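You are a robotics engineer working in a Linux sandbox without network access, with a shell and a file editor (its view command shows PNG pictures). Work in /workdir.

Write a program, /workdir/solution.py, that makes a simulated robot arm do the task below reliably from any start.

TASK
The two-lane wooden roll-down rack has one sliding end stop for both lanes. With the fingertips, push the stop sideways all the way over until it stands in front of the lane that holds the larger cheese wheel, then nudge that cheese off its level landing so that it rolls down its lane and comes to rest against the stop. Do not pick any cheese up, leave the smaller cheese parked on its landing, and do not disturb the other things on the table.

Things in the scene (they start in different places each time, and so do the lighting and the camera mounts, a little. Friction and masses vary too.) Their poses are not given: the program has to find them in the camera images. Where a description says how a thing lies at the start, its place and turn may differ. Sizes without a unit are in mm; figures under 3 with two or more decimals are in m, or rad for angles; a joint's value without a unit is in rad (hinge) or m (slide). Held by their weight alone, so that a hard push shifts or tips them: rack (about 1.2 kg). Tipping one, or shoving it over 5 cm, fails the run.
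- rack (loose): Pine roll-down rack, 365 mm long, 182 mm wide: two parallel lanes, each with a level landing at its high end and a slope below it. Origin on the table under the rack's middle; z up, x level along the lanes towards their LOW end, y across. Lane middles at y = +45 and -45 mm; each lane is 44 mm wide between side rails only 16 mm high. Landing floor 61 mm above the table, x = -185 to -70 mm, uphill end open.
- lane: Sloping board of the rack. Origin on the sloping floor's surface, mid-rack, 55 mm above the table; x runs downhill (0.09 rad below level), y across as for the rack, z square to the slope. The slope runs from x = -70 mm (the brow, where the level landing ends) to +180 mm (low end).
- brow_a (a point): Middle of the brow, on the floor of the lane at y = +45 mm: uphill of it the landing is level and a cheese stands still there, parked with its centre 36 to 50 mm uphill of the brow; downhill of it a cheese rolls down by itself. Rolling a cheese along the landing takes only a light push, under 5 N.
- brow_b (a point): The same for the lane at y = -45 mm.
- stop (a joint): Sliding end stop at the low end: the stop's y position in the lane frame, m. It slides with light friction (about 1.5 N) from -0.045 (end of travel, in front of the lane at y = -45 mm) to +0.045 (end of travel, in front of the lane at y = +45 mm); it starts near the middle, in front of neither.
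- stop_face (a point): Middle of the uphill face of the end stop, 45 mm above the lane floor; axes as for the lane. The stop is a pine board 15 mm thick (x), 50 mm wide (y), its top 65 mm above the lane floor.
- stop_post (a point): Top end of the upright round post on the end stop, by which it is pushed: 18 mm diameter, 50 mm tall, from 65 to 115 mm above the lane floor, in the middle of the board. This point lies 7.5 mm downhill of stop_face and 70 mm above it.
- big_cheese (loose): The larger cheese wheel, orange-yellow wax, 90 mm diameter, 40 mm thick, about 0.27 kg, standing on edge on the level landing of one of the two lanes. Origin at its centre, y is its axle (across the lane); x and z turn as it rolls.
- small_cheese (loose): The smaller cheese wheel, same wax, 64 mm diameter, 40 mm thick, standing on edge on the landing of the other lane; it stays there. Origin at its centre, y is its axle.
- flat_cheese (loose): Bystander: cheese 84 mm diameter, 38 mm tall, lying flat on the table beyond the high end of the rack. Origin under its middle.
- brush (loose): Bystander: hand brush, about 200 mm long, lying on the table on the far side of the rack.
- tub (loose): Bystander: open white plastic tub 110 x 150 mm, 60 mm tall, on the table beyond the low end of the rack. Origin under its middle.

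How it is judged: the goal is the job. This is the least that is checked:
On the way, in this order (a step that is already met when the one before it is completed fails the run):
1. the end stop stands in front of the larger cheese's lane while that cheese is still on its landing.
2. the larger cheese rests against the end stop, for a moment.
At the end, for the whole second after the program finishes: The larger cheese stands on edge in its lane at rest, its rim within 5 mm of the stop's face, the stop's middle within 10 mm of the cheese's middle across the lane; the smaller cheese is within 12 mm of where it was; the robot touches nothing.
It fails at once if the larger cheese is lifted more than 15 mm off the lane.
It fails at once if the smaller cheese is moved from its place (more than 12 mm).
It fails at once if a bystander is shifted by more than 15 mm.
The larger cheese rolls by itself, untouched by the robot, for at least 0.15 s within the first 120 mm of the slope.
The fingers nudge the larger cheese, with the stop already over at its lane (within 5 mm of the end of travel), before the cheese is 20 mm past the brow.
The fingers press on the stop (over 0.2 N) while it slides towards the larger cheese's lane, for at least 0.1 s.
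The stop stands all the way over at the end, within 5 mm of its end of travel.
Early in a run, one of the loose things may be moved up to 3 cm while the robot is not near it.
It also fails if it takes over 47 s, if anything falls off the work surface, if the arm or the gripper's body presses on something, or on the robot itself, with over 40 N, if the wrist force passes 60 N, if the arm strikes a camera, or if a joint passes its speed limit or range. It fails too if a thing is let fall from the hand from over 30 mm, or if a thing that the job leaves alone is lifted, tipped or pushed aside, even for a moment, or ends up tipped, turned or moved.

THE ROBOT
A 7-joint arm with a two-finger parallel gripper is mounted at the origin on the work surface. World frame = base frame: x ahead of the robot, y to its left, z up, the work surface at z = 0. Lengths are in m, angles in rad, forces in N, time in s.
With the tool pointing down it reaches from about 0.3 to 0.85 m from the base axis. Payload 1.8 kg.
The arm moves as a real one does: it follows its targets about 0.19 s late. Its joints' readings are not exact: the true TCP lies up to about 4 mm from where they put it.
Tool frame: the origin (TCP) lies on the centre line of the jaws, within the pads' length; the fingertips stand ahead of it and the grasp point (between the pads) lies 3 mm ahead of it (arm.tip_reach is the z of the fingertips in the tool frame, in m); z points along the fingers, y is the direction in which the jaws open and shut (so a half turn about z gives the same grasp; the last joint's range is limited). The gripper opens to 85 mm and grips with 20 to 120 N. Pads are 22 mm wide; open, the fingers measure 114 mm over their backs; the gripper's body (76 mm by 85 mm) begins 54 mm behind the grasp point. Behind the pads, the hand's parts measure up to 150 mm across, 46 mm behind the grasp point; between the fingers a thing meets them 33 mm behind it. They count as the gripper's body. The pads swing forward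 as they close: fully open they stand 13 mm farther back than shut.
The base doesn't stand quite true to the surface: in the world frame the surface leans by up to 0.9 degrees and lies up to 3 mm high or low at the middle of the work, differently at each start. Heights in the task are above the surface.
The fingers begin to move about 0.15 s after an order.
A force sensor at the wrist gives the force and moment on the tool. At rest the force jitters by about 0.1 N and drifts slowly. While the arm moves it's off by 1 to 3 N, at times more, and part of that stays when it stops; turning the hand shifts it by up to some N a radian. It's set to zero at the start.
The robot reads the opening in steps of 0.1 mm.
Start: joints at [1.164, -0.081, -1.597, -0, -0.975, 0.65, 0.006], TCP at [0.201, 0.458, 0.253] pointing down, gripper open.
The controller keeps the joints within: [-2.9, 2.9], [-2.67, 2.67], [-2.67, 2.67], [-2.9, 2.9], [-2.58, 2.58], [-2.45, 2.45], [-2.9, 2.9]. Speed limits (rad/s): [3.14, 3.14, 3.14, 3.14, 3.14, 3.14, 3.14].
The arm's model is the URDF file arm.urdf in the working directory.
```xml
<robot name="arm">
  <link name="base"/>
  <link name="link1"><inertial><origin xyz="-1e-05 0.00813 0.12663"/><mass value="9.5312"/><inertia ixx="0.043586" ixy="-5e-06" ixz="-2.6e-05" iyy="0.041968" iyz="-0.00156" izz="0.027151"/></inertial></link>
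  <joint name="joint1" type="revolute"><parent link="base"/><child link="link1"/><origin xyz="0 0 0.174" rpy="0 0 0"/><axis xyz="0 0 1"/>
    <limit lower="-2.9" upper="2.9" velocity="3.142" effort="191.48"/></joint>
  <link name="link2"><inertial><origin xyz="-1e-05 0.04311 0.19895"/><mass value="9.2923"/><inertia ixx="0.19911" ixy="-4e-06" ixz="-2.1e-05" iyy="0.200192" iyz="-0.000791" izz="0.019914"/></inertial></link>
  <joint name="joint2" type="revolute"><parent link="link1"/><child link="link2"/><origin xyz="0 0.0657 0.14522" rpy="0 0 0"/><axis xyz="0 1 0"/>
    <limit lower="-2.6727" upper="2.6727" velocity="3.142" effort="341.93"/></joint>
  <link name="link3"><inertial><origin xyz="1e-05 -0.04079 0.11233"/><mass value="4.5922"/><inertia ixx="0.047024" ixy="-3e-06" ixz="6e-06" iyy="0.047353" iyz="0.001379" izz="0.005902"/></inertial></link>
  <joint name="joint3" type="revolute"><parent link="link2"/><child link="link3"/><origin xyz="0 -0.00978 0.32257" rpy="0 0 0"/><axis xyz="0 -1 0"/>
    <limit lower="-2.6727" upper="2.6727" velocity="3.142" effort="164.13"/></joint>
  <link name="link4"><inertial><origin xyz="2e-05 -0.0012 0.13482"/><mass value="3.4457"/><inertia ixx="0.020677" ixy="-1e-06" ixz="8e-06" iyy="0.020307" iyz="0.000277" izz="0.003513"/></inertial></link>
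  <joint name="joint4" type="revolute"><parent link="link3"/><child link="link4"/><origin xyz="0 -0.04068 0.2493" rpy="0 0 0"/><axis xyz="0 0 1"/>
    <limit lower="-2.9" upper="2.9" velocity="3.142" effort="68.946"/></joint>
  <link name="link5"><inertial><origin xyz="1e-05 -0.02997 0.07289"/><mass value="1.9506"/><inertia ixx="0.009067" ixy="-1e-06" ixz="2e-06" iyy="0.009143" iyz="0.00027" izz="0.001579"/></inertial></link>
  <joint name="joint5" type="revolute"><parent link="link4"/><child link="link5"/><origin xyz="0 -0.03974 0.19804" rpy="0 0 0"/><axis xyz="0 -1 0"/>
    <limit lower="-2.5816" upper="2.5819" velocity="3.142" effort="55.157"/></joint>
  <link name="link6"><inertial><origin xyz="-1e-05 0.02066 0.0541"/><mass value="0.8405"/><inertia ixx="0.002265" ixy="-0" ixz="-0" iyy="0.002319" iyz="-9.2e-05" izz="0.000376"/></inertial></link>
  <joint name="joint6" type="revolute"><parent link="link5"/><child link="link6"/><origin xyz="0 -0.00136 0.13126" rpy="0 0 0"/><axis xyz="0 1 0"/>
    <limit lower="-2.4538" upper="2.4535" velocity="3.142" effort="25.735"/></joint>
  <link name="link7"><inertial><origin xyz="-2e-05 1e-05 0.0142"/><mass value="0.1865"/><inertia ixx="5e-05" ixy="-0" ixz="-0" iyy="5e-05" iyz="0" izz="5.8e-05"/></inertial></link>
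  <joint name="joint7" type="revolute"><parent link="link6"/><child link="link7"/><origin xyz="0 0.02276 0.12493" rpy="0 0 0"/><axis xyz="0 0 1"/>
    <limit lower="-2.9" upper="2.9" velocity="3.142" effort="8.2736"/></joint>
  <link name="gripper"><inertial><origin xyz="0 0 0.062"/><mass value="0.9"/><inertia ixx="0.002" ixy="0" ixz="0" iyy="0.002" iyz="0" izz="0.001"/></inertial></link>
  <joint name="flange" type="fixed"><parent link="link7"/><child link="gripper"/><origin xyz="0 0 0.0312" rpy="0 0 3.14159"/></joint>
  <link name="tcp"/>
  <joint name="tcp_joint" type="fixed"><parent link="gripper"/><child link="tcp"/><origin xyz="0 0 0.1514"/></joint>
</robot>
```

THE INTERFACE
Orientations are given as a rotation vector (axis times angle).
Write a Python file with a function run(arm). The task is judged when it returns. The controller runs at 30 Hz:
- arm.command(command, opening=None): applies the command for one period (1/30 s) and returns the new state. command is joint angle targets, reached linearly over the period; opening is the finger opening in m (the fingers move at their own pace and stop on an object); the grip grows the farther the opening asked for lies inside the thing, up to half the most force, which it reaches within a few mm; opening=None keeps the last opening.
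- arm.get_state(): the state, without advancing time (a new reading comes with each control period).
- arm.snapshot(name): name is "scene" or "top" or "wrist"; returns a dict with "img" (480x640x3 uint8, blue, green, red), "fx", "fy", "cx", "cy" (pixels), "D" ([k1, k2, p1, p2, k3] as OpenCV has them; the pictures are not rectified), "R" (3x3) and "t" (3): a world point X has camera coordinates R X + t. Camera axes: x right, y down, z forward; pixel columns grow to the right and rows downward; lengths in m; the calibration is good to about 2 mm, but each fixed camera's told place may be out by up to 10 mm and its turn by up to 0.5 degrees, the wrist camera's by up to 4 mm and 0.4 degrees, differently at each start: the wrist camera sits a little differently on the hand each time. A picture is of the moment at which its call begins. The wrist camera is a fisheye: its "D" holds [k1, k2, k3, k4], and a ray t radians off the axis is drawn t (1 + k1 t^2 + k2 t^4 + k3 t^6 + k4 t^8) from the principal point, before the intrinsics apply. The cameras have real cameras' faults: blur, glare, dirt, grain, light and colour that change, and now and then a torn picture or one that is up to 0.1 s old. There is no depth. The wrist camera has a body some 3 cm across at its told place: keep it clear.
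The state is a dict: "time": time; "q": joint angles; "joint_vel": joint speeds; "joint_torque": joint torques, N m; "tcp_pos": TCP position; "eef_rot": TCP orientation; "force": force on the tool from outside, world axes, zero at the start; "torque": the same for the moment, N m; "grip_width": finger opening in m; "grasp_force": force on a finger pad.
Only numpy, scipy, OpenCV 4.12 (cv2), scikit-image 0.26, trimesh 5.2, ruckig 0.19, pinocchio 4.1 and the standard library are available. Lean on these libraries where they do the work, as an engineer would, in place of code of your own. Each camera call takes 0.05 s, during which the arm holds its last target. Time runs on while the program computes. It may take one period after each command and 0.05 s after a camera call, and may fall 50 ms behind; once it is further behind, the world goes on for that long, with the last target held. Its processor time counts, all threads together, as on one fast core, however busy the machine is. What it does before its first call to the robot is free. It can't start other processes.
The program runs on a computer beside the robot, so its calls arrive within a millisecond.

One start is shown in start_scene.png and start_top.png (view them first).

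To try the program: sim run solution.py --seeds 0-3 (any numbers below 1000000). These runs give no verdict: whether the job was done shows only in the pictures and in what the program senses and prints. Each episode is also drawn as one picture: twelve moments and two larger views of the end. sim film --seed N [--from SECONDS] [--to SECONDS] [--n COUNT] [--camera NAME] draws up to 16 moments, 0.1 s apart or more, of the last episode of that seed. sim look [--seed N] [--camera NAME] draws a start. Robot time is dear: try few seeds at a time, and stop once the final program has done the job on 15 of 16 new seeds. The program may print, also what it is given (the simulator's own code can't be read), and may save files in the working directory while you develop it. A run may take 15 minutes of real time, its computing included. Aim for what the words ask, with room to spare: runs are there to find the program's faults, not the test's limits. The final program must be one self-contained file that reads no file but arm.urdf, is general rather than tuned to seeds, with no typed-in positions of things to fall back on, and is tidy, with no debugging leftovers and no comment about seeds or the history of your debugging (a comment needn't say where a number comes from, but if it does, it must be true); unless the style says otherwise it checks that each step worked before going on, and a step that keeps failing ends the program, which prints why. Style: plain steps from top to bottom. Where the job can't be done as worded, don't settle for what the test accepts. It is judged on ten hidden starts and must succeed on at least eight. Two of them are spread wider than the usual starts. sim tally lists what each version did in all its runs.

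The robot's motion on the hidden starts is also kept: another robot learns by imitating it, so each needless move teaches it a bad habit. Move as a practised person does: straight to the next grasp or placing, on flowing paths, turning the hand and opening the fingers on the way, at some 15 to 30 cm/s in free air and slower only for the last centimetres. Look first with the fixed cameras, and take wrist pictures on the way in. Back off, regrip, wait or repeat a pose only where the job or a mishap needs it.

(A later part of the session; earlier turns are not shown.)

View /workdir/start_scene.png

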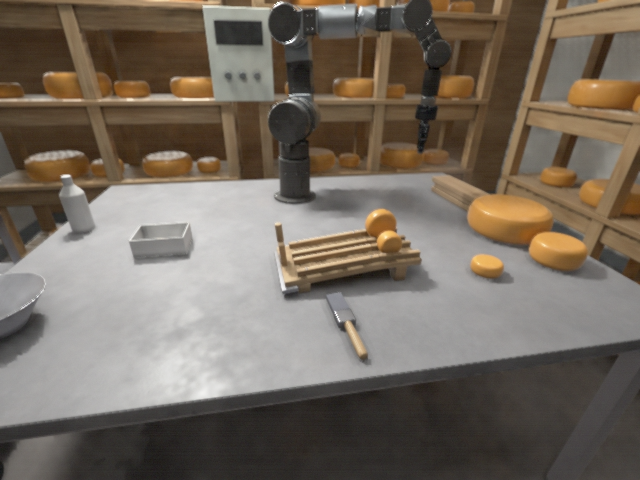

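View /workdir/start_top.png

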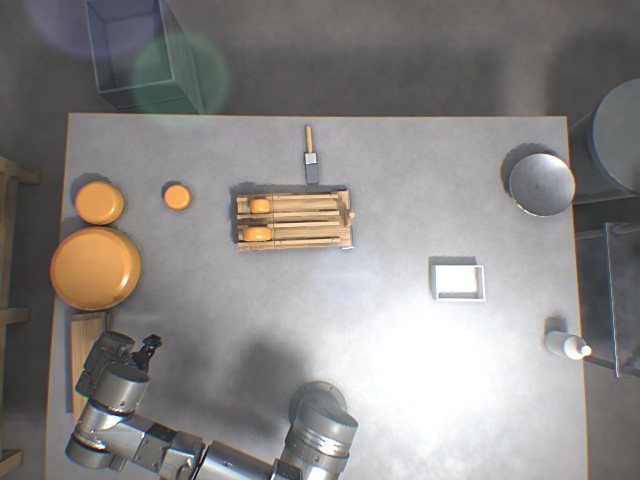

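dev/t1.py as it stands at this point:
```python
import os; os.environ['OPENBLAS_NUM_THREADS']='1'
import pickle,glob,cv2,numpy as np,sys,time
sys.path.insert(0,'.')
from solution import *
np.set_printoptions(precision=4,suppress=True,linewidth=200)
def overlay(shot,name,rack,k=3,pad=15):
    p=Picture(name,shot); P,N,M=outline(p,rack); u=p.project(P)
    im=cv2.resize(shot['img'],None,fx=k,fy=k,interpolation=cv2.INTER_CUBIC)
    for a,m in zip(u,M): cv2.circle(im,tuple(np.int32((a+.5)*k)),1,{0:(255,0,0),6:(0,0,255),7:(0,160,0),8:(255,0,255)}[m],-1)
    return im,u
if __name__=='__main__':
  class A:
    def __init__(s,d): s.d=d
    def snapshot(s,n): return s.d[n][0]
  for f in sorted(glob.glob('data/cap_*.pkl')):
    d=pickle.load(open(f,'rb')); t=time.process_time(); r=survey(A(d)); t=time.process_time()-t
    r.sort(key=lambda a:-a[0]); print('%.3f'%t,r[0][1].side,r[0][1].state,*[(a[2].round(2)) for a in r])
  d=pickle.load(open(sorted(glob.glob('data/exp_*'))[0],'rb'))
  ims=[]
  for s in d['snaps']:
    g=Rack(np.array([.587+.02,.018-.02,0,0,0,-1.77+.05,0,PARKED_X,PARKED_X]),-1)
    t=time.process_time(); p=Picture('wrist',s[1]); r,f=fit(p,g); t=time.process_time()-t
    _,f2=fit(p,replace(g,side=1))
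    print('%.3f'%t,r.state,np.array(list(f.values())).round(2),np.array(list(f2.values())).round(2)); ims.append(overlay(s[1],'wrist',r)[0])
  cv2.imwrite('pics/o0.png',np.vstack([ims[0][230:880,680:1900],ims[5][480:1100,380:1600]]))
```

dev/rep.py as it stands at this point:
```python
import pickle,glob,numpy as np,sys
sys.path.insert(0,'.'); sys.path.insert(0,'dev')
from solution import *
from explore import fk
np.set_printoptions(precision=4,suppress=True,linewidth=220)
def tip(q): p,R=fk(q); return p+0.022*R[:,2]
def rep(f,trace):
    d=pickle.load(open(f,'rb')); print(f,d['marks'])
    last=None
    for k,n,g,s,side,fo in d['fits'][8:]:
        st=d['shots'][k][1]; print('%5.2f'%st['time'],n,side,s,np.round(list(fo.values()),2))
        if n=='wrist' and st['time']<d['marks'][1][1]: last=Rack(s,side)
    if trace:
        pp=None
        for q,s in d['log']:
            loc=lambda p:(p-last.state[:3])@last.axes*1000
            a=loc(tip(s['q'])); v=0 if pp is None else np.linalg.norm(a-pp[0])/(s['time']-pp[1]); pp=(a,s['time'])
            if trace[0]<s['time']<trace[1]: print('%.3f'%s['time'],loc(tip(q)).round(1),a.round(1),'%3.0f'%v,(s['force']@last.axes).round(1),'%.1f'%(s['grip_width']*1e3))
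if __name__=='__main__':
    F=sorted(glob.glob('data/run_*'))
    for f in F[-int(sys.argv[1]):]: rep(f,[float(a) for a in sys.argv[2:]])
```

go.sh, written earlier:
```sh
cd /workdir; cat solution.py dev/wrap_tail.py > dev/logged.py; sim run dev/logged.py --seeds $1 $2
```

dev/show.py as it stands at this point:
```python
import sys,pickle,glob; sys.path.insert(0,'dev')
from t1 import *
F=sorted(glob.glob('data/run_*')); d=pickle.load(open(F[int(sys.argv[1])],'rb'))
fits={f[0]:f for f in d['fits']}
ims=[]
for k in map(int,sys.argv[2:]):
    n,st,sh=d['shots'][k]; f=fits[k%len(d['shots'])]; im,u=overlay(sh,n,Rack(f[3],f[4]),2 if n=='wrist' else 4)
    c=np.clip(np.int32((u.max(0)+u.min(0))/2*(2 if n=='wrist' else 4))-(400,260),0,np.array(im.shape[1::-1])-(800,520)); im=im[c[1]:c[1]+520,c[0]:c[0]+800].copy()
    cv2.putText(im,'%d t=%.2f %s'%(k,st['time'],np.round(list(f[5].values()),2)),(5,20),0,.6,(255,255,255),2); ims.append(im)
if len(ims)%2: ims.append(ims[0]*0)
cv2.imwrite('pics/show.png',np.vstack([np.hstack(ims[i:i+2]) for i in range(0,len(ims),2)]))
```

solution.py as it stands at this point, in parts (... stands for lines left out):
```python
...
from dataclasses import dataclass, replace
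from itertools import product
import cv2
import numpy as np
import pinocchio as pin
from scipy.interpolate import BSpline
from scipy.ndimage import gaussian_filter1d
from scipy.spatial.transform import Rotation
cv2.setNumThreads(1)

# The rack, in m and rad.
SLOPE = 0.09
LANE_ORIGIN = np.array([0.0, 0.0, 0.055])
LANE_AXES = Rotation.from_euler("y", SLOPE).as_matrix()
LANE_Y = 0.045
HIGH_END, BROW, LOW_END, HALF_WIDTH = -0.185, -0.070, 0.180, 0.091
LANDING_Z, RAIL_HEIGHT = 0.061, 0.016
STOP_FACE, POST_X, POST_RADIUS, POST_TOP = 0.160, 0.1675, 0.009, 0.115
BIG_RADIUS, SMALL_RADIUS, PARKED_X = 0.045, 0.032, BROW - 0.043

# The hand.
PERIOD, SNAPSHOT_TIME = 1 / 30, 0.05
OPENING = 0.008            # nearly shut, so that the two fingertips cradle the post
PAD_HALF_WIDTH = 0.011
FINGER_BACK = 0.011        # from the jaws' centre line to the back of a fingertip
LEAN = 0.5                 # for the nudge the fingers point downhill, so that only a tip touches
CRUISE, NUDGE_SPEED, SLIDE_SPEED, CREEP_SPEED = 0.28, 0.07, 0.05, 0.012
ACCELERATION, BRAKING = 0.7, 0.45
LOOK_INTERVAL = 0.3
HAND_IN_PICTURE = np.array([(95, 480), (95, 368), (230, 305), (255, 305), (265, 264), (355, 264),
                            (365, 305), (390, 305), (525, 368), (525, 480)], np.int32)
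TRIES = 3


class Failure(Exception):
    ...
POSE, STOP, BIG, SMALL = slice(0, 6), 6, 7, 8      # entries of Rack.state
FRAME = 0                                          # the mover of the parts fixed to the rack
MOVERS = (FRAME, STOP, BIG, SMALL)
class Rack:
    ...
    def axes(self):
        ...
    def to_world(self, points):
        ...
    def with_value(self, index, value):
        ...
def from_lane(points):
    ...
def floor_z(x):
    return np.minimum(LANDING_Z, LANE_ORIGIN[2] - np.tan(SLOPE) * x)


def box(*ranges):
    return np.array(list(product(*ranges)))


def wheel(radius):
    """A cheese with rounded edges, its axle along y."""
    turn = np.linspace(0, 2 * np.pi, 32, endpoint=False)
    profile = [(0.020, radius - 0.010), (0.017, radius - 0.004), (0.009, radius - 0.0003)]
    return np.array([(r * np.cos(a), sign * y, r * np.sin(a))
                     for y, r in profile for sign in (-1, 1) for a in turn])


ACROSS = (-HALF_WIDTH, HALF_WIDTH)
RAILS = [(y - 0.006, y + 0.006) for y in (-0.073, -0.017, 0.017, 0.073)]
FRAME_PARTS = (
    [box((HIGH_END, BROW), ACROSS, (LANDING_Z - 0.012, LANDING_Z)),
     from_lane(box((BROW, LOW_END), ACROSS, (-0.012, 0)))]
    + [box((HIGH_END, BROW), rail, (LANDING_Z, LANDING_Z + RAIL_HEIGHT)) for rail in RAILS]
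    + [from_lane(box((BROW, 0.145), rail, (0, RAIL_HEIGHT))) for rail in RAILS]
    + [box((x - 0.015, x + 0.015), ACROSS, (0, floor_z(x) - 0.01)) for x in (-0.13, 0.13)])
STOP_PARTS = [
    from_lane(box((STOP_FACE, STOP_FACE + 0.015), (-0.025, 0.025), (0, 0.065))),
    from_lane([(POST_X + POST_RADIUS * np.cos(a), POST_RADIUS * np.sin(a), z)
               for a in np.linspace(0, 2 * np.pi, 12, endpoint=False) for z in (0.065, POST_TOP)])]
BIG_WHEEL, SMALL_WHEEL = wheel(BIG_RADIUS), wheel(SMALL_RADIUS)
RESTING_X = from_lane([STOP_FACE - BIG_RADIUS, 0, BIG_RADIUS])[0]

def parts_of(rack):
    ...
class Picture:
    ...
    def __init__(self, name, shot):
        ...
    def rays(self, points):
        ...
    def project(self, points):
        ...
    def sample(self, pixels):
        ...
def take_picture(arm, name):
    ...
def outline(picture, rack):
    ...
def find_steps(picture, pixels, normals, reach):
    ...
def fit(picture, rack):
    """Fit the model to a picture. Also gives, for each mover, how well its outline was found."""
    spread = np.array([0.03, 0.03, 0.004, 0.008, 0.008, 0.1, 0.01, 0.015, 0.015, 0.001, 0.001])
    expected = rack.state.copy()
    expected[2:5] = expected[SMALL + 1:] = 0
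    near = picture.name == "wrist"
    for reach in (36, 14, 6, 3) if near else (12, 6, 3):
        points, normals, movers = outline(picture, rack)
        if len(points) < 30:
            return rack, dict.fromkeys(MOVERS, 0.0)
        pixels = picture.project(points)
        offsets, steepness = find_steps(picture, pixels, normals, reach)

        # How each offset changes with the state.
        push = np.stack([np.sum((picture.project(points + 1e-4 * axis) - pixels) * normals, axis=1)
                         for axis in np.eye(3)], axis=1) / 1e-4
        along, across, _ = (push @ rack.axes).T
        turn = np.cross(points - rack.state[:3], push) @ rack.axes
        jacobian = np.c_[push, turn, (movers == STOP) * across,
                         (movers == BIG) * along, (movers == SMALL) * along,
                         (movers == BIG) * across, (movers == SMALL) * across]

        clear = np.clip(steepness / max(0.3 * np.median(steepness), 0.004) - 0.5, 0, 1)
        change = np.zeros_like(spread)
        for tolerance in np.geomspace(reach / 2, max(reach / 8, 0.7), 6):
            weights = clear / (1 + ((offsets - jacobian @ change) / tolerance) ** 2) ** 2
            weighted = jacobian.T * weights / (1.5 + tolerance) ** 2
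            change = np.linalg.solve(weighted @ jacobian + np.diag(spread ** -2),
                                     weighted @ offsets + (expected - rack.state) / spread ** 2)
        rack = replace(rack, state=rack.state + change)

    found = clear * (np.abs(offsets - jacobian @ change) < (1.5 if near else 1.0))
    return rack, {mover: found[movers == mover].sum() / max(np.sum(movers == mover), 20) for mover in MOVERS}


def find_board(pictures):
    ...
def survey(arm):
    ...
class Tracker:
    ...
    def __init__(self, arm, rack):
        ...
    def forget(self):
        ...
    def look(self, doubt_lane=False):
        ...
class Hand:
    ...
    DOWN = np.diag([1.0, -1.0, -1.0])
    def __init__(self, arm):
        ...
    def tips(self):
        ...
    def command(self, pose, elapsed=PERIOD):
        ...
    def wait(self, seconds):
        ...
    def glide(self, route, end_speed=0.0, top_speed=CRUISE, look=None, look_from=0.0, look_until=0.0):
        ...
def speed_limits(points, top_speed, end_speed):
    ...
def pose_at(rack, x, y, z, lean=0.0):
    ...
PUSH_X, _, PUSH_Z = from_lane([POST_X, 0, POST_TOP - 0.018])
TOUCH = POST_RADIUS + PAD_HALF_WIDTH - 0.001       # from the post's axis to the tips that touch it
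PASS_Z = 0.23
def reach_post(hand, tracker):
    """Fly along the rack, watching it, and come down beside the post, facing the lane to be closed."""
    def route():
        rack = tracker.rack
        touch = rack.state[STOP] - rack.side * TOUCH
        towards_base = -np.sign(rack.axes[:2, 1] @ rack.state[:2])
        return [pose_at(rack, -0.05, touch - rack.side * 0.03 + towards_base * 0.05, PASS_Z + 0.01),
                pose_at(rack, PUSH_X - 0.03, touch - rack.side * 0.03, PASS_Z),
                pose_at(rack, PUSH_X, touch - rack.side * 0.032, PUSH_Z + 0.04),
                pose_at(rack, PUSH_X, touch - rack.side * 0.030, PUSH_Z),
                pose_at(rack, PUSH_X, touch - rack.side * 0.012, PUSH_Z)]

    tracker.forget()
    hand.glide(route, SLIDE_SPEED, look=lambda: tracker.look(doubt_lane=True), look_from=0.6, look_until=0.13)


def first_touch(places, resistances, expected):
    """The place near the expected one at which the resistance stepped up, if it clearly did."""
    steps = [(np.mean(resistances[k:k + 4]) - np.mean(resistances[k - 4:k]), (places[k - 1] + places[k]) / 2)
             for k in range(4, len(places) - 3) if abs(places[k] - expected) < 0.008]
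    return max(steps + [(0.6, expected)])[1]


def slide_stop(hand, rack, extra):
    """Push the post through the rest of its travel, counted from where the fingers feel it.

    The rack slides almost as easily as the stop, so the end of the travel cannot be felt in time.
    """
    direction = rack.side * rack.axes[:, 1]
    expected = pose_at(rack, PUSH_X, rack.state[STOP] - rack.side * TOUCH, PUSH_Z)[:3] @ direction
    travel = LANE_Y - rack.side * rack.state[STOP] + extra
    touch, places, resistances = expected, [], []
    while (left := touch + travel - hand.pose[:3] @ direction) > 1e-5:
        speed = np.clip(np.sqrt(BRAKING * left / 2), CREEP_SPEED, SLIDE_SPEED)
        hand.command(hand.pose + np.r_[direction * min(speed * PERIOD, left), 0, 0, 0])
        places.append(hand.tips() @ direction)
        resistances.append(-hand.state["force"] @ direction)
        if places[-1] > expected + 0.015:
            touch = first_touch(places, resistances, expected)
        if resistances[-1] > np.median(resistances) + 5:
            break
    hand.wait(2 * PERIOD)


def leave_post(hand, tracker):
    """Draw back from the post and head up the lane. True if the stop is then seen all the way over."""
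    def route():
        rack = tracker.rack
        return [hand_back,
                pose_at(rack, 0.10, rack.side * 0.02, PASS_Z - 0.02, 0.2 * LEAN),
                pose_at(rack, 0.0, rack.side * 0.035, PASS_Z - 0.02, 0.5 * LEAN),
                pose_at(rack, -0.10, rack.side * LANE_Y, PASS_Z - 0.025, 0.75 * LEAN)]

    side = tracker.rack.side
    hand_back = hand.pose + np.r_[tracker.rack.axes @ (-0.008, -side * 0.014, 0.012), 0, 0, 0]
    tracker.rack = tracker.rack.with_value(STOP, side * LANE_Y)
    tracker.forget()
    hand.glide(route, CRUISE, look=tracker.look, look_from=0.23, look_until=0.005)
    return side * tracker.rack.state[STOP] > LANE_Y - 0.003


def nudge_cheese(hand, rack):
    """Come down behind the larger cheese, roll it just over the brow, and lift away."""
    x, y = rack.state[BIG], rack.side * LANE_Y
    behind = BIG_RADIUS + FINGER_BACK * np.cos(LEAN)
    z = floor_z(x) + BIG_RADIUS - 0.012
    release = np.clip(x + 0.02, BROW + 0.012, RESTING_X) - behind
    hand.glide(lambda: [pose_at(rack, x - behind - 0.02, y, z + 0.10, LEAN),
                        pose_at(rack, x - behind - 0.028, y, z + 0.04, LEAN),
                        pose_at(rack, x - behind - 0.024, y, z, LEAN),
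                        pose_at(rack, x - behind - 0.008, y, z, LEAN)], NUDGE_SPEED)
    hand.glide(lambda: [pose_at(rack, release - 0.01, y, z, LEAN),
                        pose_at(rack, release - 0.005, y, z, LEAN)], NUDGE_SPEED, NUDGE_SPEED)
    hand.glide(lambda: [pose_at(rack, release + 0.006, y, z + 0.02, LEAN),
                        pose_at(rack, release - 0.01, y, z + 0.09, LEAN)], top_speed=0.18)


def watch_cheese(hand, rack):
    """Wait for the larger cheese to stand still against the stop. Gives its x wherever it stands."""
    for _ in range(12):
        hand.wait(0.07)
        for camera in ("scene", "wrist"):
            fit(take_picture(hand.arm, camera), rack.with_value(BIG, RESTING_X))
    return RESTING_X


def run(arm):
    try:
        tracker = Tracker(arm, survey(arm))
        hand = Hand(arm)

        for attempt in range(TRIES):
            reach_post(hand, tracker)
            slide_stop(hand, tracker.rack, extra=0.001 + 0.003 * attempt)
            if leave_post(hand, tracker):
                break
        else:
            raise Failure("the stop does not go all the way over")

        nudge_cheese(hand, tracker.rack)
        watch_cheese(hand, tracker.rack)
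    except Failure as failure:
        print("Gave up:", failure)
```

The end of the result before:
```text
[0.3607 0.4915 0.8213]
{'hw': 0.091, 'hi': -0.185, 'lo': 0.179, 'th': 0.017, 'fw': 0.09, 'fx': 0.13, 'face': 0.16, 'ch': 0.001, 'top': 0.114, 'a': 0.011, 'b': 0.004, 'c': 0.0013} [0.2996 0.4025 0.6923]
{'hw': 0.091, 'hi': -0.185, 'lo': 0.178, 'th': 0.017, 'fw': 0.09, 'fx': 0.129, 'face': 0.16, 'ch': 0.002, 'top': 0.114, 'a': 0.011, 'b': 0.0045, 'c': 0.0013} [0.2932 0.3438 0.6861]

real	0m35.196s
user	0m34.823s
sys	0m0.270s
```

```bash
cd /workdir; python3 - <<'E'
s=open('solution.py').read()
def rep(a,b):
    global s
    assert s.count(a)==1,(a,s.count(a)); s=s.replace(a,b)
rep("-0.070, 0.180, 0.091","-0.070, 0.179, 0.091")
rep("LANDING_Z, RAIL_HEIGHT = 0.061, 0.016","LANDING_Z, BOARD, RAIL_HEIGHT = 0.061, 0.016, 0.016")
rep("LANDING_Z - 0.012","LANDING_Z - BOARD"); rep("(-0.012, 0)","(-BOARD, 0)")
rep("ACROSS, (0, floor_z(x) - 0.01))","(-0.09, 0.09), (0, floor_z(x) - BOARD))")
rep('''def wheel(radius):''','''def bevelled(corners, bevel):
    inwards = bevel * np.sign(corners.mean(axis=0) - corners)
    return np.vstack([corners + inwards * (1 - axis) for axis in np.eye(3)])


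def wheel(radius):''')
rep("from_lane(box((STOP_FACE, STOP_FACE + 0.015), (-0.025, 0.025), (0, 0.065))),","from_lane(bevelled(box((STOP_FACE, STOP_FACE + 0.015), (-0.025, 0.025), (0, 0.065)), 0.002)),")
rep("[(0.020, radius - 0.010), (0.017, radius - 0.004), (0.009, radius - 0.0003)]","[(0.020, radius - 0.011), (0.016, radius - 0.004), (0.008, radius - 0.001)]")
open('solution.py','w').write(s)
E
cat > dev/refit.py <<'E'
import sys; sys.path.insert(0,'dev')
from t1 import *
for f in sorted(glob.glob('data/run_*'))[-int(sys.argv[1]):]:
    r=pickle.load(open(f,'rb')); W=[x for x in r['fits'] if x[1]=='wrist']; seen=set(); W=[x for x in W if x[0] not in seen and not seen.add(x[0])][:9]
    R=[fit(Picture('wrist',r['shots'][x[0]][2]),Rack(x[2],x[4])) for x in W]
    for n,k in (('x',0),('y',1),('z',2),('roll',3),('stop',6),('big',7)): print('%5s'%n,' '.join('%7.1f'%(a.state[k]*1e3) for a,_ in R))
    print(' fbig',' '.join('%7.2f'%(b[7]) for a,b in R)); print()
E
python3 dev/refit.py 4; cp solution.py /tmp/a.py; sed -i 's/0.004, 0.008, 0.008, 0.1/0.005, 0.015, 0.015, 0.1/' solution.py;  python3 dev/refit.py 4 | grep -E 'roll|stop'
```

```text
    x   537.6   537.9   538.7   539.9   540.8   541.0   539.0   538.2   538.1
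    y   -55.0   -54.4   -52.4   -51.6   -52.8   -53.2   -52.2   -52.2   -56.3
    z    -4.6    -5.4    -4.7    -2.7     0.0    -1.1    -2.3    -4.6    -5.7
 roll    -2.3    -0.5    -2.1     0.3     1.8     3.2    -0.3    -0.9    -2.8
 stop     3.9     3.5     2.8     2.3     4.1   -40.2   -42.8   -44.7   -45.6
  big  -111.9  -108.1  -109.0  -111.1  -110.1  -111.9  -110.0  -106.1   119.5
 fbig    0.43    0.66    0.54    0.53    0.85    0.92    0.68    0.63    0.68

    x   584.5   584.7   584.4   585.7   586.9   585.2   583.9   583.0   582.6
    y    10.9    12.8    14.9    16.2    16.6    18.8    18.1    17.7    15.6
    z    -2.1    -1.9    -2.0    -0.7     0.4    -1.2    -1.7    -2.3    -2.5
 roll     0.6    -1.6    -4.2    -1.2    -1.1     0.9    -1.7    -2.8    -5.3
 stop     6.3     6.0     6.3     6.0     5.6   -39.8   -43.1   -43.4   -45.0
  big  -118.4  -114.3  -113.8  -115.6  -116.4  -117.2  -115.9  -113.9   121.2
 fbig    0.69    0.65    0.69    0.63    0.99    0.85    0.89    0.80    0.66

    x   568.2   568.2   568.3   568.4   569.7   567.5   566.6   566.2   565.5
    y    17.2    21.2    24.4    25.9    25.5    26.6    26.7    26.4    23.9
    z    -2.3    -0.3     1.1     3.0     3.6     3.7     2.3     1.9     1.1
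 roll    -0.8    -1.8    -5.1     0.2    -0.1    -2.0    -3.1    -2.3    -5.9
 stop    -9.7   -11.8   -11.6   -12.2   -13.2   -39.8   -43.6   -43.1   -44.1
  big  -113.1  -111.8  -108.4  -114.0  -112.0  -114.1  -110.8  -110.8   125.8
 fbig    0.79    0.79    0.53    0.69    0.95    0.76    0.97    0.78    0.67

    x   634.6   633.5   634.0   635.5   636.9   635.7   634.2   633.4   633.6
    y    56.6    58.2    60.3    61.2    60.7    60.9    60.9    60.3    56.7
    z    -4.1    -2.9    -1.1    -0.2     1.1     0.6    -1.3    -2.8    -3.5
 roll    -5.9    -5.3    -2.8    -4.2    -0.8    -2.5    -6.5    -6.0    -3.9
 stop     8.9    10.7    10.6     9.9     8.7   -42.3   -43.2   -42.7   -42.8
  big  -112.6  -113.0  -112.5  -112.8  -113.5  -115.7  -113.0  -111.4   122.0
 fbig    0.81    0.67    0.56    0.62    0.91    0.81    0.87    0.73    0.27

 roll    -4.2    -0.9    -4.0     0.8     4.7     6.9     0.4    -1.7    -4.8
 stop     3.6     3.4     2.7     2.3     4.4   -40.4   -43.0   -44.8   -45.7
 roll     1.2    -2.8    -8.4    -1.6    -3.1     0.8    -4.0    -5.0   -10.9
 stop     6.3     5.8     5.9     6.0     5.3   -40.7   -43.5   -43.7   -45.6
 roll    -2.1    -7.7   -14.7     0.1    -0.3    -5.5    -6.9    -5.4   -14.6
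 stop   -10.2   -12.2   -12.3   -12.2   -13.2   -40.9   -44.0   -43.5   -45.1
 roll   -14.9   -11.8   -16.8    -8.2    -2.3    -6.3   -12.7   -14.5   -20.9
 stop     8.2    10.2     9.5     9.5     8.8   -42.7   -43.8   -43.7   -45.3
```

```bash
cd /workdir; python3 - <<'E'
s=open('solution.py').read()
def rep(a,b):
    global s
    assert s.count(a)==1,(a,s.count(a)); s=s.replace(a,b)
rep("== mover), 20)","== mover), 35)")
rep("LOOK_INTERVAL = 0.3","LOOK_INTERVAL = 0.22")
rep("look_from=0.6","look_from=0.52")
rep("< 0.008]","< 0.010]")
rep("if places[-1] > expected + 0.015:","if places[-1] > expected + 0.010:")
a=s.index("def leave_post"); b=s.index("def nudge_cheese")
s=s[:a]+'''def leave_post(hand, tracker):
    """Draw straight back from the post and head up the lane. True if the stop is seen all the way over."""
    side, axes = tracker.rack.side, tracker.rack.axes
    clear = [hand.pose + np.r_[axes @ shift, 0, 0, 0]
             for shift in ((0, -side * 0.008, 0), (0, -side * 0.020, 0.002))]

    def route():
        rack = tracker.rack
        return clear + [pose_at(rack, 0.11, side * 0.012, PASS_Z - 0.025, 0.2 * LEAN),
                        pose_at(rack, 0.0, side * 0.033, PASS_Z - 0.02, 0.5 * LEAN),
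                        pose_at(rack, -0.10, side * LANE_Y, PASS_Z - 0.025, 0.75 * LEAN)]

    tracker.rack = tracker.rack.with_value(STOP, side * LANE_Y)
    tracker.forget()
    hand.glide(route, CRUISE, look=tracker.look, look_from=0.19, look_until=0.005)
    return side * tracker.rack.state[STOP] > LANE_Y - 0.0035


'''+s[b:]
s=s[:s.index("def watch_cheese")]+'''def sight_cheese(arm, rack, places):
    """The larger cheese's x, looked for near the given places along its lane; None if not seen."""
    for camera in ("scene", "wrist"):
        picture = take_picture(arm, camera)
        seen, found = max((fit(picture, rack.with_value(BIG, x)) for x in places), key=lambda f: f[1][BIG])
        if found[BIG] > 0.5:
            return seen.state[BIG]
    return None


def watch_cheese(hand, rack):
    """True once the larger cheese has stayed at the stop for four pictures running."""
    stayed = 0
    for _ in range(20):
        hand.wait(0.13)
        x = sight_cheese(hand.arm, rack, [RESTING_X])
        stayed = stayed + 1 if x is not None and abs(x - RESTING_X) < 0.008 else 0
        if stayed == 4:
            return True
    return False


def run(arm):
    try:
        # 1. Find the rack with the fixed cameras.
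        tracker = Tracker(arm, survey(arm))
        hand = Hand(arm)

        # 2. Push the stop over to the larger cheese's lane.
        for attempt in range(TRIES):
            reach_post(hand, tracker)
            slide_stop(hand, tracker.rack, extra=0.0005 + 0.003 * attempt)
            if leave_post(hand, tracker):
                break
        else:
            raise Failure("the stop does not go all the way over")

        # 3. Nudge the larger cheese over the brow and see it come to rest.
        rack = tracker.rack
        for _ in range(TRIES):
            nudge_cheese(hand, rack)
            if watch_cheese(hand, rack):
                break
            x = sight_cheese(arm, rack, np.linspace(PARKED_X - 0.02, RESTING_X, 10))
            if x is None or x > RESTING_X - 0.008:
                raise Failure("the larger cheese cannot be made out clearly after the nudge")
            rack = rack.with_value(BIG, x)
        else:
            raise Failure("the larger cheese does not roll down to the stop")
        print("Done: the larger cheese rests against the stop.")
    except Failure as failure:
        print("Gave up:", failure)
'''
open('solution.py','w').write(s)
E
cat >> dev/wrap_tail.py <<'E'
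_wc=watch_cheese
def watch_cheese(hand,rack):
    o=_wc(hand,rack)
    if o: fit(take_picture(hand.arm,'wrist'),rack.with_value(BIG,RESTING_X)); hand.arm.snapshot('top')
    return o
E
cat > dev/summ.py <<'E'
import sys; sys.path.insert(0,'dev')
from rep import *
for f in sorted(glob.glob('data/run_*'))[-int(sys.argv[1]):]:
    d=pickle.load(open(f,'rb')); m=dict(d['marks'][::-1]); T=lambda x:d['shots'][x[0]][1]['time']
    W=[x for x in d['fits'] if x[1]=='wrist']; A=[x for x in W if T(x)<m['slide_stop']]; B=[x for x in W if m['slide_stop']<T(x)<m.get('nudge_cheese',99)]; L=W[-1]
    a=np.median([x[3] for x in A[-3:]],0); b=np.median([x[3] for x in B[-3:]],0); s=L[4]
    post=lambda z:Rack(z,1).to_world(np.array([.177,0,.05]))
    sc=[x for x in d['fits'] if x[1]=='scene']; s0=max(sc[:4],key=lambda x:sum(x[5].values()))
    print(f[-12:],'side',s,s0[4],'pose',a[[0,1,5]].round(3),'first-last %.0f'%(1e3*np.linalg.norm(A[0][3][:2]-a[:2])),'stop0 %.1f'%(a[6]*1e3),'seen',[round(x[3][6]*1e3*s,1) for x in B] and np.round([x[3][6]*1e3*s for x in B],1),'end %.1f'%(L[3][6]*1e3*s),
      'shove %.1f'%((post(b)-post(a))@Rack(a,1).axes[:,1]*s*1e3),'small %.1f'%((b[8]-a[8])*1e3),'%.1f'%((L[3][8]-b[8])*1e3),'rest',np.round([x[3][7]*1e3 for x in sc[4:]]),'%.2f'%sc[-1][5][7],'minF %.2f'%min(x[5][0] for x in W))
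E
bash dev/go.sh 5-10; python3 dev/summ.py 6; python3 dev/push.py 6 | grep -v -E '^F[xz]'
```

```text
seed 5: ran (10.5 s, 0.07 s of it while the program computed)
  peaks (forces smoothed over 0.04 s; joint_speed as a share of its limit): {'wrist_N': 3.38, 'joint_speed': 0.29}
  printed:
    touch-expected 1.3 -21:-1.6 -20:-1.4 -20:-0.1 -19:0.3 -17:0.1 -14:-0.7 -11:-1.4 -8:-0.9 -6:-0.6 -4:-0.4 -2:-0.7 -1:-0.5 1:0.0 2:1.5 3:2.2 4:1.6 6:1.0 8:1.0 10:1.5
    Done: the larger cheese rests against the stop.
    /workdir/data/run_1799215880465955771.pkl [('reach_post', 0.17), ('slide_stop', 2.98), ('leave_post', 4.08), ('nudge_cheese', 5.53), ('watch_cheese', 8.37)]
seed 6: ran (10.73 s, 0.07 s of it while the program computed)
  peaks (forces smoothed over 0.04 s; joint_speed as a share of its limit): {'wrist_N': 2.76, 'joint_speed': 0.26}
  printed:
    touch-expected 4.0 -22:-0.3 -22:0.1 -21:0.3 -19:-0.2 -16:-0.2 -13:-0.3 -10:-0.4 -8:-0.2 -6:-0.1 -4:-0.2 -2:-0.2 0:-0.0 2:-0.5 4:-0.2 4:1.9 5:1.9 7:1.4 9:1.5 11:1.3
    Done: the larger cheese rests against the stop.
    /workdir/data/run_1799215881626439133.pkl [('reach_post', 0.17), ('slide_stop', 3.38), ('leave_post', 4.52), ('nudge_cheese', 5.97), ('watch_cheese', 8.6)]
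seed 7: ran (11.03 s, 0.07 s of it while the program computed)
  peaks (forces smoothed over 0.04 s; joint_speed as a share of its limit): {'wrist_N': 2.89, 'joint_speed': 0.27}
  printed:
    touch-expected -2.9 -19:-0.8 -17:-0.9 -16:-0.1 -15:0.1 -14:0.1 -12:0.1 -11:0.2 -9:-0.2 -7:-0.2 -5:-0.2 -3:0.1 -3:1.9 -1:2.3 1:1.9 3:2.1 5:1.8 7:1.8 8:1.5 10:1.4
    Done: the larger cheese rests against the stop.
    /workdir/data/run_1799215881920599391.pkl [('reach_post', 0.17), ('slide_stop', 3.48), ('leave_post', 4.78), ('nudge_cheese', 6.23), ('watch_cheese', 8.9)]
seed 8: ran (11.04 s, 0.07 s of it while the program computed)
  peaks (forces smoothed over 0.04 s; joint_speed as a share of its limit): {'wrist_N': 3.34, 'joint_speed': 0.23}
  printed:
    touch-expected 5.3 -23:0.3 -22:0.9 -21:1.1 -19:0.8 -16:0.5 -13:0.1 -10:-0.1 -8:0.1 -5:0.6 -3:0.7 -2:0.4 0:0.6 1:0.7 3:0.6 5:0.7 6:1.6 7:2.6 8:2.7 10:2.2
    Done: the larger cheese rests against the stop.
    /workdir/data/run_1799215880983085880.pkl [('reach_post', 0.17), ('slide_stop', 3.12), ('leave_post', 4.79), ('nudge_cheese', 6.24), ('watch_cheese', 8.91)]
seed 9: ran (10.82 s, 0.05 s of it while the program computed)
  peaks (forces smoothed over 0.04 s; joint_speed as a share of its limit): {'wrist_N': 2.45, 'joint_speed': 0.24}
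  printed:
    touch-expected 3.3 -23:1.0 -22:1.7 -20:1.8 -17:1.3 -14:1.0 -11:0.4 -9:0.8 -7:0.8 -5:1.0 -3:1.1 -1:1.0 1:0.8 3:0.3 4:3.1 5:3.0 7:2.7 9:2.4 10:2.3
    Done: the larger cheese rests against the stop.
    /workdir/data/run_1799215900921338824.pkl [('reach_post', 0.15), ('slide_stop', 3.37), ('leave_post', 4.57), ('nudge_cheese', 6.02), ('watch_cheese', 8.68)]
seed 10: ran (10.87 s, 0.07 s of it while the program computed)
  peaks (forces smoothed over 0.04 s; joint_speed as a share of its limit): {'wrist_N': 3.1, 'joint_speed': 0.25}
  printed:
    touch-expected 6.1 -23:0.2 -22:0.7 -20:0.2 -17:-0.3 -14:-0.1 -11:-0.4 -8:-0.4 -6:-0.5 -4:-0.5 -2:-0.4 -0:-0.5 1:-0.4 3:-0.1 4:-0.3 6:-0.2 6:2.2 7:2.1 9:1.6 11:1.3
    Done: the larger cheese rests against the stop.
    /workdir/data/run_1799215901170528480.pkl [('reach_post', 0.17), ('slide_stop', 3.35), ('leave_post', 4.62), ('nudge_cheese', 6.07), ('watch_cheese', 8.73)]
seed 5 drawn, picture: /workdir/pics/film_28_5.png
seed 6 drawn, picture: /workdir/pics/film_28_6.png
seed 7 drawn, picture: /workdir/pics/film_28_7.png
seed 8 drawn, picture: /workdir/pics/film_28_8.png
seed 9 drawn, picture: /workdir/pics/film_28_9.png
seed 10 drawn, picture: /workdir/pics/film_28_10.png
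6 run
65955771.pkl side 1 1 pose [ 0.434  0.087 -1.685] first-last 2 stop0 14.8 seen [42.3 41.8 43.1] end 42.5 shove 3.6 small 0.2 -0.2 rest [120. 120. 120. 120.] 0.87 minF 0.87
83085880.pkl side 1 1 pose [ 0.561  0.144 -1.433] first-last 2 stop0 -9.2 seen [44.4 45.  46. ] end 43.9 shove 1.9 small -0.9 -0.0 rest [121. 121. 121. 121.] 0.69 minF 0.82
26439133.pkl side 1 1 pose [ 0.511  0.009 -1.636] first-last 5 stop0 14.8 seen [44.6 45.3 46.8] end 45.2 shove 0.7 small -1.8 -0.2 rest [120. 120. 121. 120.] 0.84 minF 0.88
20599391.pkl side -1 -1 pose [ 0.536  0.049 -1.709] first-last 5 stop0 -1.1 seen [41.2 43.3 43.5] end 45.5 shove 1.4 small -0.4 -0.8 rest [118. 118. 118. 118.] 1.00 minF 0.90
21338824.pkl side 1 1 pose [ 0.549  0.05  -1.435] first-last 2 stop0 10.2 seen [44.  43.1 45.4] end 43.5 shove 1.9 small -0.4 -0.4 rest [120. 119. 119. 119.] 0.85 minF 0.90
70528480.pkl side 1 1 pose [ 0.565  0.047 -1.701] first-last 7 stop0 10.9 seen [45.  44.2 45.5] end 43.8 shove 2.8 small -2.3 -0.3 rest [121. 119. 120. 120.] 0.91 minF 0.85
data/run_1799215880465955771.pkl 1 stop 0.014783933329814338
cmd  -9.4  -7.7  -6.0  -4.4  -2.7  -1.0   0.6   2.3   4.0   5.6   7.3   9.0  10.6  12.3  14.0  15.6  17.3  18.9  20.4  21.8  23.0  24.1  25.0  25.9  26.6  27.1  27.5  27.8  27.8  27.8  27.0  25.4  23.1  20.2  17.9  15.9  14.2  12.7  11.6  10.8  10.3  10.1
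act -23.0 -20.9 -18.0 -14.8 -12.0  -9.9  -8.2  -6.6  -5.0  -3.4  -2.5  -1.6  -0.1   2.0   4.0   5.9   7.7   9.4  11.1  12.8  14.5  16.2  17.8  19.3  20.7  21.9  23.0  24.0  24.9  25.6  26.1  26.5  26.7  26.8  26.7  26.7  26.5  26.2  25.1  23.0  20.2  17.7
Fy    0.3   0.1  -0.7  -1.4  -0.9  -0.6  -0.4  -0.7  -0.5   0.0   1.5   2.2   1.6   1.0   1.0   1.5   1.2   1.0   1.0   1.0   0.9   1.0   1.0   0.8   0.9   1.2   0.6   0.6   0.5   0.5   0.8   0.9   0.5   0.2   0.8   0.2  -0.3  -1.5  -1.8  -1.6  -0.8  -0.0
data/run_1799215880983085880.pkl 1 stop -0.009207409422540192
cmd -33.1 -31.5 -29.8 -28.1 -26.5 -24.8 -23.1 -21.5 -19.8 -18.1 -16.5 -14.8 -13.1 -11.5  -9.8  -8.1  -6.5  -4.8  -3.1  -1.5   0.2   1.9   3.5   5.2   6.9   8.5  10.2  11.9  13.5  15.2  16.9  18.5  20.2  21.9  23.4  24.9  26.2  27.4  28.5  29.4  30.2  30.8  31.3  31.7  31.8  31.8  31.8  31.1  29.5  27.2  24.2  21.9  19.9  18.1  16.5  15.2  14.3  13.6
act -46.9 -43.9 -40.8 -38.1 -35.7 -33.6 -31.5 -29.7 -28.2 -26.7 -25.1 -23.5 -22.3 -21.5 -20.0 -18.0 -16.0 -14.1 -12.4 -10.7  -9.0  -7.3  -5.6  -3.8  -2.1  -0.5   1.2   2.9   4.6   6.3   7.9   9.6  11.3  12.9  14.6  16.2  17.9  19.6  21.2  22.7  24.1  25.6  26.9  28.2  29.3  30.3  31.2  31.8  31.9  31.8  31.6  31.4  31.3  30.6  28.9  26.9  24.7  22.4
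Fy    0.8   0.5   0.1  -0.1   0.1   0.6   0.7   0.4   0.6   0.7   0.6   0.7   1.6   2.6   2.7   2.2   1.9   1.7   1.6   2.0   1.8   1.9   2.2   2.4   2.4   2.4   2.2   2.3   2.4   2.4   2.1   2.0   2.0   2.3   2.3   2.2   2.1   2.3   2.3   2.0   2.2   1.9   1.9   1.9   2.1   1.9   1.9   1.9   1.8   1.0   0.5   0.8   0.1  -0.5   0.3   0.6   0.5   0.0
data/run_1799215881626439133.pkl 1 stop 0.01481804664855682
cmd  -9.0  -7.3  -5.7  -4.0  -2.3  -0.7   1.0   2.7   4.3   6.0   7.7   9.3  11.0  12.7  14.3  16.0  17.7  19.3  21.0  22.5  23.9  25.2  26.4  27.4  28.3  29.0  29.6  30.1  30.5  30.5  30.5  29.7  28.1  25.8  22.8  20.5  18.6  16.8  15.2  14.0  13.1  12.5  12.1
act -23.2 -20.3 -17.3 -14.6 -12.1 -10.0  -8.0  -6.0  -4.1  -2.2  -0.5   0.1   1.1   2.8   4.8   6.7   8.5  10.2  11.9  13.6  15.3  17.0  18.6  20.2  21.7  23.1  24.4  25.6  26.7  27.7  28.6  29.3  29.9  30.2  30.2  30.0  30.0  29.5  28.0  26.2  24.0  21.6  19.2
Fy   -0.2  -0.2  -0.3  -0.4  -0.2  -0.1  -0.2  -0.2  -0.0  -0.5  -0.2   1.9   1.9   1.4   1.5   1.3   1.4   1.8   1.6   1.1   1.3   1.3   1.1   1.2   1.3   1.2   1.2   1.5   1.1   1.1   1.3   1.3   1.1   0.9   0.8   0.6  -0.3  -1.3  -0.9  -1.0  -0.9  -0.8  -0.6
data/run_1799215881920599391.pkl -1 stop -0.001077373354219941
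cmd -22.8 -21.1 -19.5 -17.8 -16.1 -14.5 -12.8 -11.1  -9.5  -7.8  -6.1  -4.5  -2.8  -1.1   0.5   2.2   3.9   5.5   7.2   8.9  10.5  12.2  13.9  15.4  16.8  18.1  19.3  20.3  21.2  22.0  22.6  23.1  23.5  23.6  23.6  23.6  22.8  21.2  18.9  16.0  13.7  11.8  10.1   8.7   7.8   7.2   6.9
act -33.3 -32.0 -30.4 -28.6 -26.7 -24.8 -22.9 -21.2 -20.5 -19.3 -17.4 -15.2 -13.1 -11.3  -9.5  -7.8  -6.0  -4.2  -2.5  -0.7   1.0   2.7   4.5   6.2   7.9   9.6  11.3  12.9  14.5  15.9  17.2  18.4  19.4  20.4  21.2  21.8  22.0  22.1  22.5  22.8  22.8  22.8  22.7  22.6  21.8  20.1  18.0
Fy    0.1   0.1   0.1   0.2  -0.2  -0.2  -0.2   0.1   1.9   2.3   1.9   2.1   1.8   1.8   1.5   1.4   1.3   1.7   1.7   1.7   1.8   1.4   1.6   2.0   2.1   2.0   1.7   1.2   1.6   1.3   1.3   1.3   1.7   1.5   1.4   1.3   2.2   2.9   2.3   1.6   1.9   1.5   0.3  -0.7  -0.9  -0.6   0.1
data/run_1799215900921338824.pkl 1 stop 0.01024757755234798
cmd -12.5 -10.9  -9.2  -7.5  -5.9  -4.2  -2.5  -0.9   0.8   2.5   4.1   5.8   7.5   9.1  10.8  12.5  14.1  15.8  17.5  19.1  20.8  22.3  23.6  24.9  26.0  27.0  27.8  28.5  29.1  29.5  29.8  29.8  29.8  29.0  27.5  25.1  22.2  19.9  17.9  16.1  14.6  13.4  12.5  11.9
act -25.7 -22.6 -19.9 -17.5 -15.3 -13.3 -11.3  -9.5  -7.6  -5.8  -5.1  -3.8  -2.0  -0.2   1.6   3.2   4.8   6.5   8.3  10.1  11.8  13.5  15.2  16.8  18.5  20.1  21.7  23.1  24.5  25.8  27.0  28.1  29.0  29.3  29.3  29.3  29.2  29.0  28.9  28.5  27.0  25.2  23.2  20.9
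Fy    1.3   1.0   0.4   0.8   0.8   1.0   1.1   1.0   0.8   0.3   3.1   3.0   2.7   2.4   2.3   2.2   2.7   2.6   2.7   2.4   2.5   2.6   2.3   2.4   2.6   2.6   2.4   2.5   2.4   2.1   2.4   2.3   2.1   2.5   2.5   1.9   1.1   1.1   0.5  -0.3   0.3   0.2  -0.0   0.7
data/run_1799215901170528480.pkl 1 stop 0.010896898021226556
cmd -12.0 -10.3  -8.7  -7.0  -5.3  -3.7  -2.0  -0.3   1.3   3.0   4.7   6.3   8.0   9.7  11.3  13.0  14.7  16.3  18.0  19.7  21.3  23.0  24.5  26.0  27.2  28.4  29.4  30.3  31.1  31.7  32.2  32.6  32.6  32.6  32.6  31.8  30.2  27.9  24.9  22.6  20.6  18.8  17.2  15.9  14.9  14.2
act -24.9 -21.7 -18.9 -16.3 -14.0 -12.0 -10.0  -8.5  -7.0  -5.6  -4.0  -2.4  -1.7  -0.6   1.1   3.1   5.1   6.9   8.6  10.3  12.0  13.7  15.4  17.1  18.8  20.4  22.0  23.5  24.9  26.3  27.5  28.7  29.7  30.7  31.5  32.1  32.6  32.7  32.6  32.5  32.5  31.9  30.3  28.3  26.0  23.6
Fy   -0.3  -0.1  -0.4  -0.4  -0.5  -0.5  -0.4  -0.5  -0.4  -0.1  -0.3  -0.2   2.2   2.1   1.6   1.3   1.7   1.3   1.7   1.2   1.6   1.5   1.8   1.7   1.7   1.9   1.7   1.4   1.4   1.5   1.7   1.8   1.5   1.4   1.1   1.4   1.4   1.0   0.3   0.5  -0.4  -1.4  -0.4  -0.3  -0.7  -0.0
```

```bash
cd /workdir; cat > dev/tips.py <<'E'
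import sys; sys.path.insert(0,'dev')
from t1 import *
ims=[]
for f in sorted(glob.glob('data/run_*'))[-10:]:
    r=pickle.load(open(f,'rb')); n,st,sh=[s for s in r['shots'] if s[0]=='wrist'][-1]
    p=Picture('wrist',sh); R=Rotation.from_rotvec(st['eef_rot']); 
    P=st['tcp_pos']+R.apply([[.011,y,z] for y in (-.0105,-.004,.004,.0105) for z in (.022,-.0155)])
    u=p.project(P); im=cv2.resize(sh['img'][255:345,265:355],None,fx=4,fy=4,interpolation=cv2.INTER_CUBIC)
    im=np.uint8(255*(im/255.)**.6)
    for a in u: cv2.circle(im,tuple(np.int32((a-(265,255)+.5)*4)),2,(0,0,255),-1)
    ims.append(im); print(R.inv().apply(-sh['R'].T@sh['t']-st['tcp_pos']),u[2])
cv2.imwrite('pics/show.png',np.vstack([np.hstack(ims[:5]),np.hstack(ims[5:])]))
E
python3 dev/tips.py
```

View /workdir/pics/show.png

```text
[ 0.0745  0.0032 -0.1196] [302.8986 276.6267]
[ 0.0745  0.0032 -0.1196] [302.901  276.6142]
[ 0.0745  0.0032 -0.1196] [302.8982 276.6258]
[ 0.0745  0.0032 -0.1196] [302.9061 276.6266]
[ 0.0745  0.0032 -0.1196] [302.8978 276.6123]
[ 0.0745  0.0032 -0.1196] [302.9057 276.6159]
[ 0.0745  0.0032 -0.1196] [302.9049 276.626 ]
[ 0.0745  0.0032 -0.1196] [302.9191 276.6338]
[ 0.0745  0.0032 -0.1196] [302.9074 276.6048]
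[ 0.0745  0.0032 -0.1196] [302.9047 276.623 ]
```

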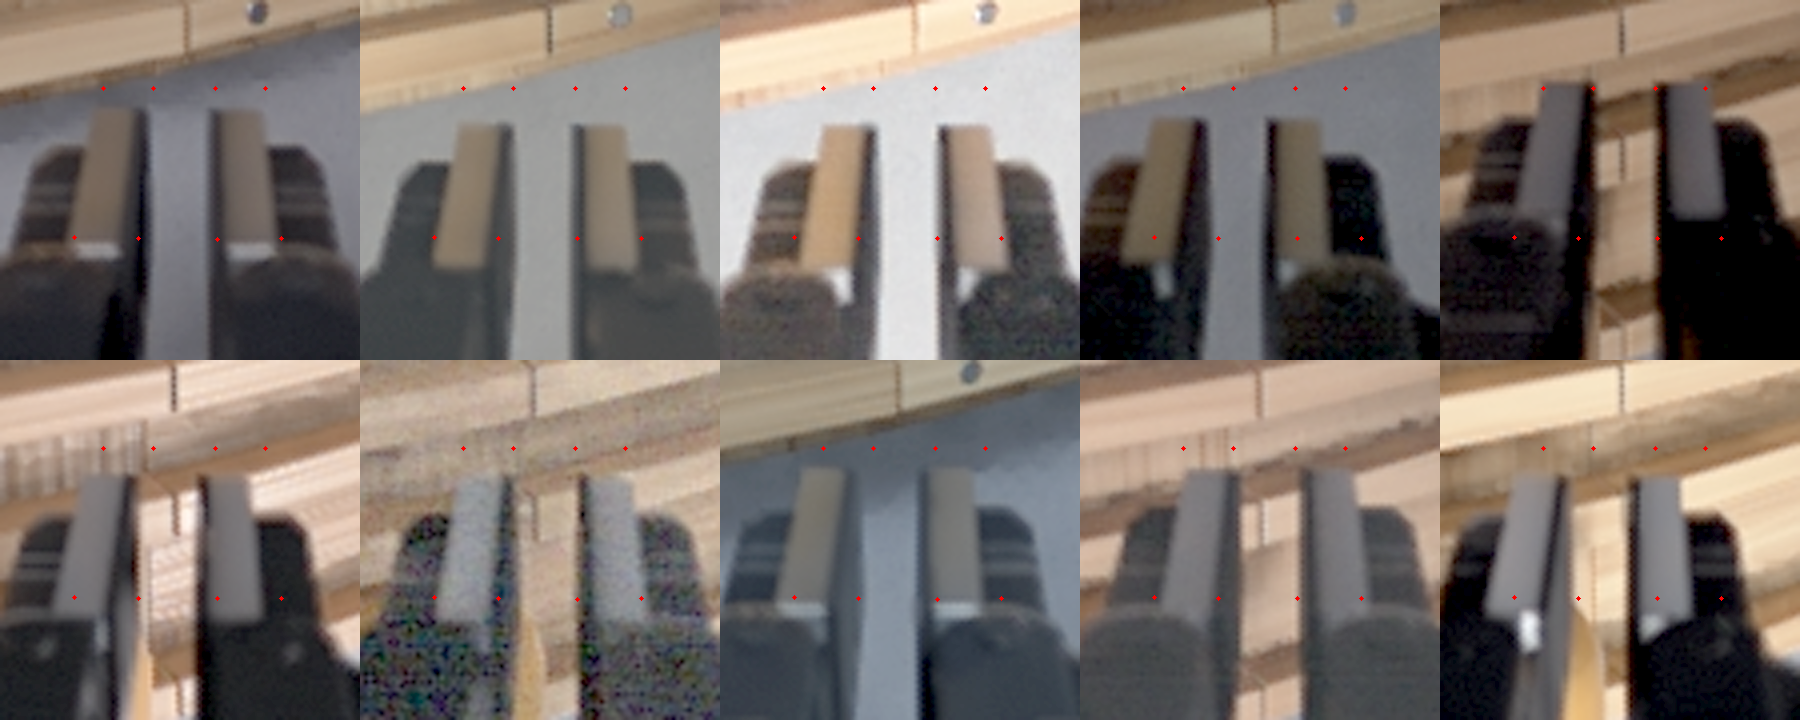

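```bash
cd /workdir; python3 - <<'E'
s=open('solution.py').read()
def rep(a,b):
    global s
    assert s.count(a)==1,(a,s.count(a)); s=s.replace(a,b)
rep('''def slide_stop(hand, rack, extra):
    """Push the post through the rest of its travel, counted from where the fingers feel it.

    The rack slides almost as easily as the stop, so the end of the travel cannot be felt in time.
    """''','''def slide_stop(hand, rack, offset, extra):
    """Push the post through the rest of its travel and extra, counted from where the fingers feel it.

    The rack slides almost as easily as the stop, so the end of the travel cannot be felt in time.
    offset is how much later than seen the post is expected; the offset felt is returned.
    """''')
rep("expected = pose_at(rack, PUSH_X, rack.state[STOP] - rack.side * TOUCH, PUSH_Z)[:3] @ direction\n","seen = pose_at(rack, PUSH_X, rack.state[STOP] - rack.side * TOUCH, PUSH_Z)[:3] @ direction\n    expected = seen + offset\n")
rep("    hand.wait(2 * PERIOD)\n","    hand.wait(2 * PERIOD)\n    return touch - seen\n")
rep('''        for attempt in range(TRIES):
            reach_post(hand, tracker)
            slide_stop(hand, tracker.rack, extra=0.0005 + 0.003 * attempt)''','''        offset = 0.0
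        for attempt in range(TRIES):
            reach_post(hand, tracker)
            offset = slide_stop(hand, tracker.rack, offset, extra=0.002 + 0.003 * attempt)''')
open('solution.py','w').write(s)
E
cat > dev/stress.py <<'E'
import sys; sys.path.insert(0,'dev')
from t1 import *
rng=np.random.default_rng(0)
class A:
    def __init__(s,L): s.L=list(L)
    def snapshot(s,n): return s.L.pop(0)
tot={}
for f in sorted(glob.glob('data/run_*'))[-int(sys.argv[1]):]:
    d=pickle.load(open(f,'rb')); m=dict(d['marks'][::-1])
    L=[sh for n,st,sh in d['shots'] if n=='wrist' and st['time']<m['slide_stop']]
    r0=survey(A([s[2] for s in d['shots'][:2]]))
    def play(r,L):
        t=Tracker(A(L),r); ok=[t.look(True) for _ in L]; return t.rack,ok
    ref,ok=play(r0,L); out=[]
    for kind in ['lane','lane+move']+['move']*3+['late']*3+['big+','big-']:
        a=rng.uniform(0,7); s=(ref if kind=='late' else r0).state.copy(); side=r0.side; LL=L
        if 'lane' in kind: side=-side
        if 'move' in kind or kind=='late': s[:2]+=.035*np.array([np.cos(a),np.sin(a)]); s[5]+=rng.uniform(-.12,.12)
        if kind=='late': LL=L[-2:]
        if 'big' in kind: s=ref.state.copy(); s[7]+=.03 if '+' in kind else -.03; LL=L[-3:]
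        r,ok2=play(Rack(s,side),LL); e=r.state-ref.state
        good=r.side==ref.side and np.abs(e[:3]).max()<.004 and abs(e[6])<.002 and abs(e[7])<.006 and ok2[-1]
        tot.setdefault(kind,[]).append(good)
        if not good: out.append((kind,r.side==ref.side,ok2,(e[[0,1,2,6,7]]*1e3).round()))
    print(f[-10:],len(L),ok,*out)
print({k:(int(sum(v)),len(v)) for k,v in tot.items()})
E
python3 dev/stress.py 10
```

```text
347598.pkl 5 [np.False_, np.True_, np.True_, np.True_, np.True_]
154203.pkl 5 [np.False_, np.True_, np.True_, np.True_, np.True_] ('move', True, [False, False, False, False, False], array([49., 11.,  0., -6., -0.]))
689543.pkl 5 [np.False_, np.True_, np.True_, np.True_, np.True_] ('late', True, [np.False_, np.False_], array([ -3., -16.,  -1.,  -1.,  -0.]))
972701.pkl 5 [np.False_, np.True_, np.True_, np.True_, np.True_]
955771.pkl 5 [np.False_, np.True_, np.True_, np.True_, np.True_] ('late', True, [False, False], array([-35.,  -3.,   0.,   0.,   0.]))
085880.pkl 5 [np.False_, np.False_, np.True_, np.True_, np.True_]
439133.pkl 5 [np.False_, np.True_, np.True_, np.True_, np.True_]
599391.pkl 5 [np.False_, np.True_, np.True_, np.True_, np.True_]
338824.pkl 5 [np.False_, np.True_, np.True_, np.True_, np.True_]
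528480.pkl 5 [np.False_, np.True_, np.True_, np.True_, np.True_] ('late', True, [False, np.False_], array([ 1.,  0.,  1., -0., -3.]))
{'lane': (10, 10), 'lane+move': (10, 10), 'move': (29, 30), 'late': (27, 30), 'big+': (10, 10), 'big-': (10, 10)}
```

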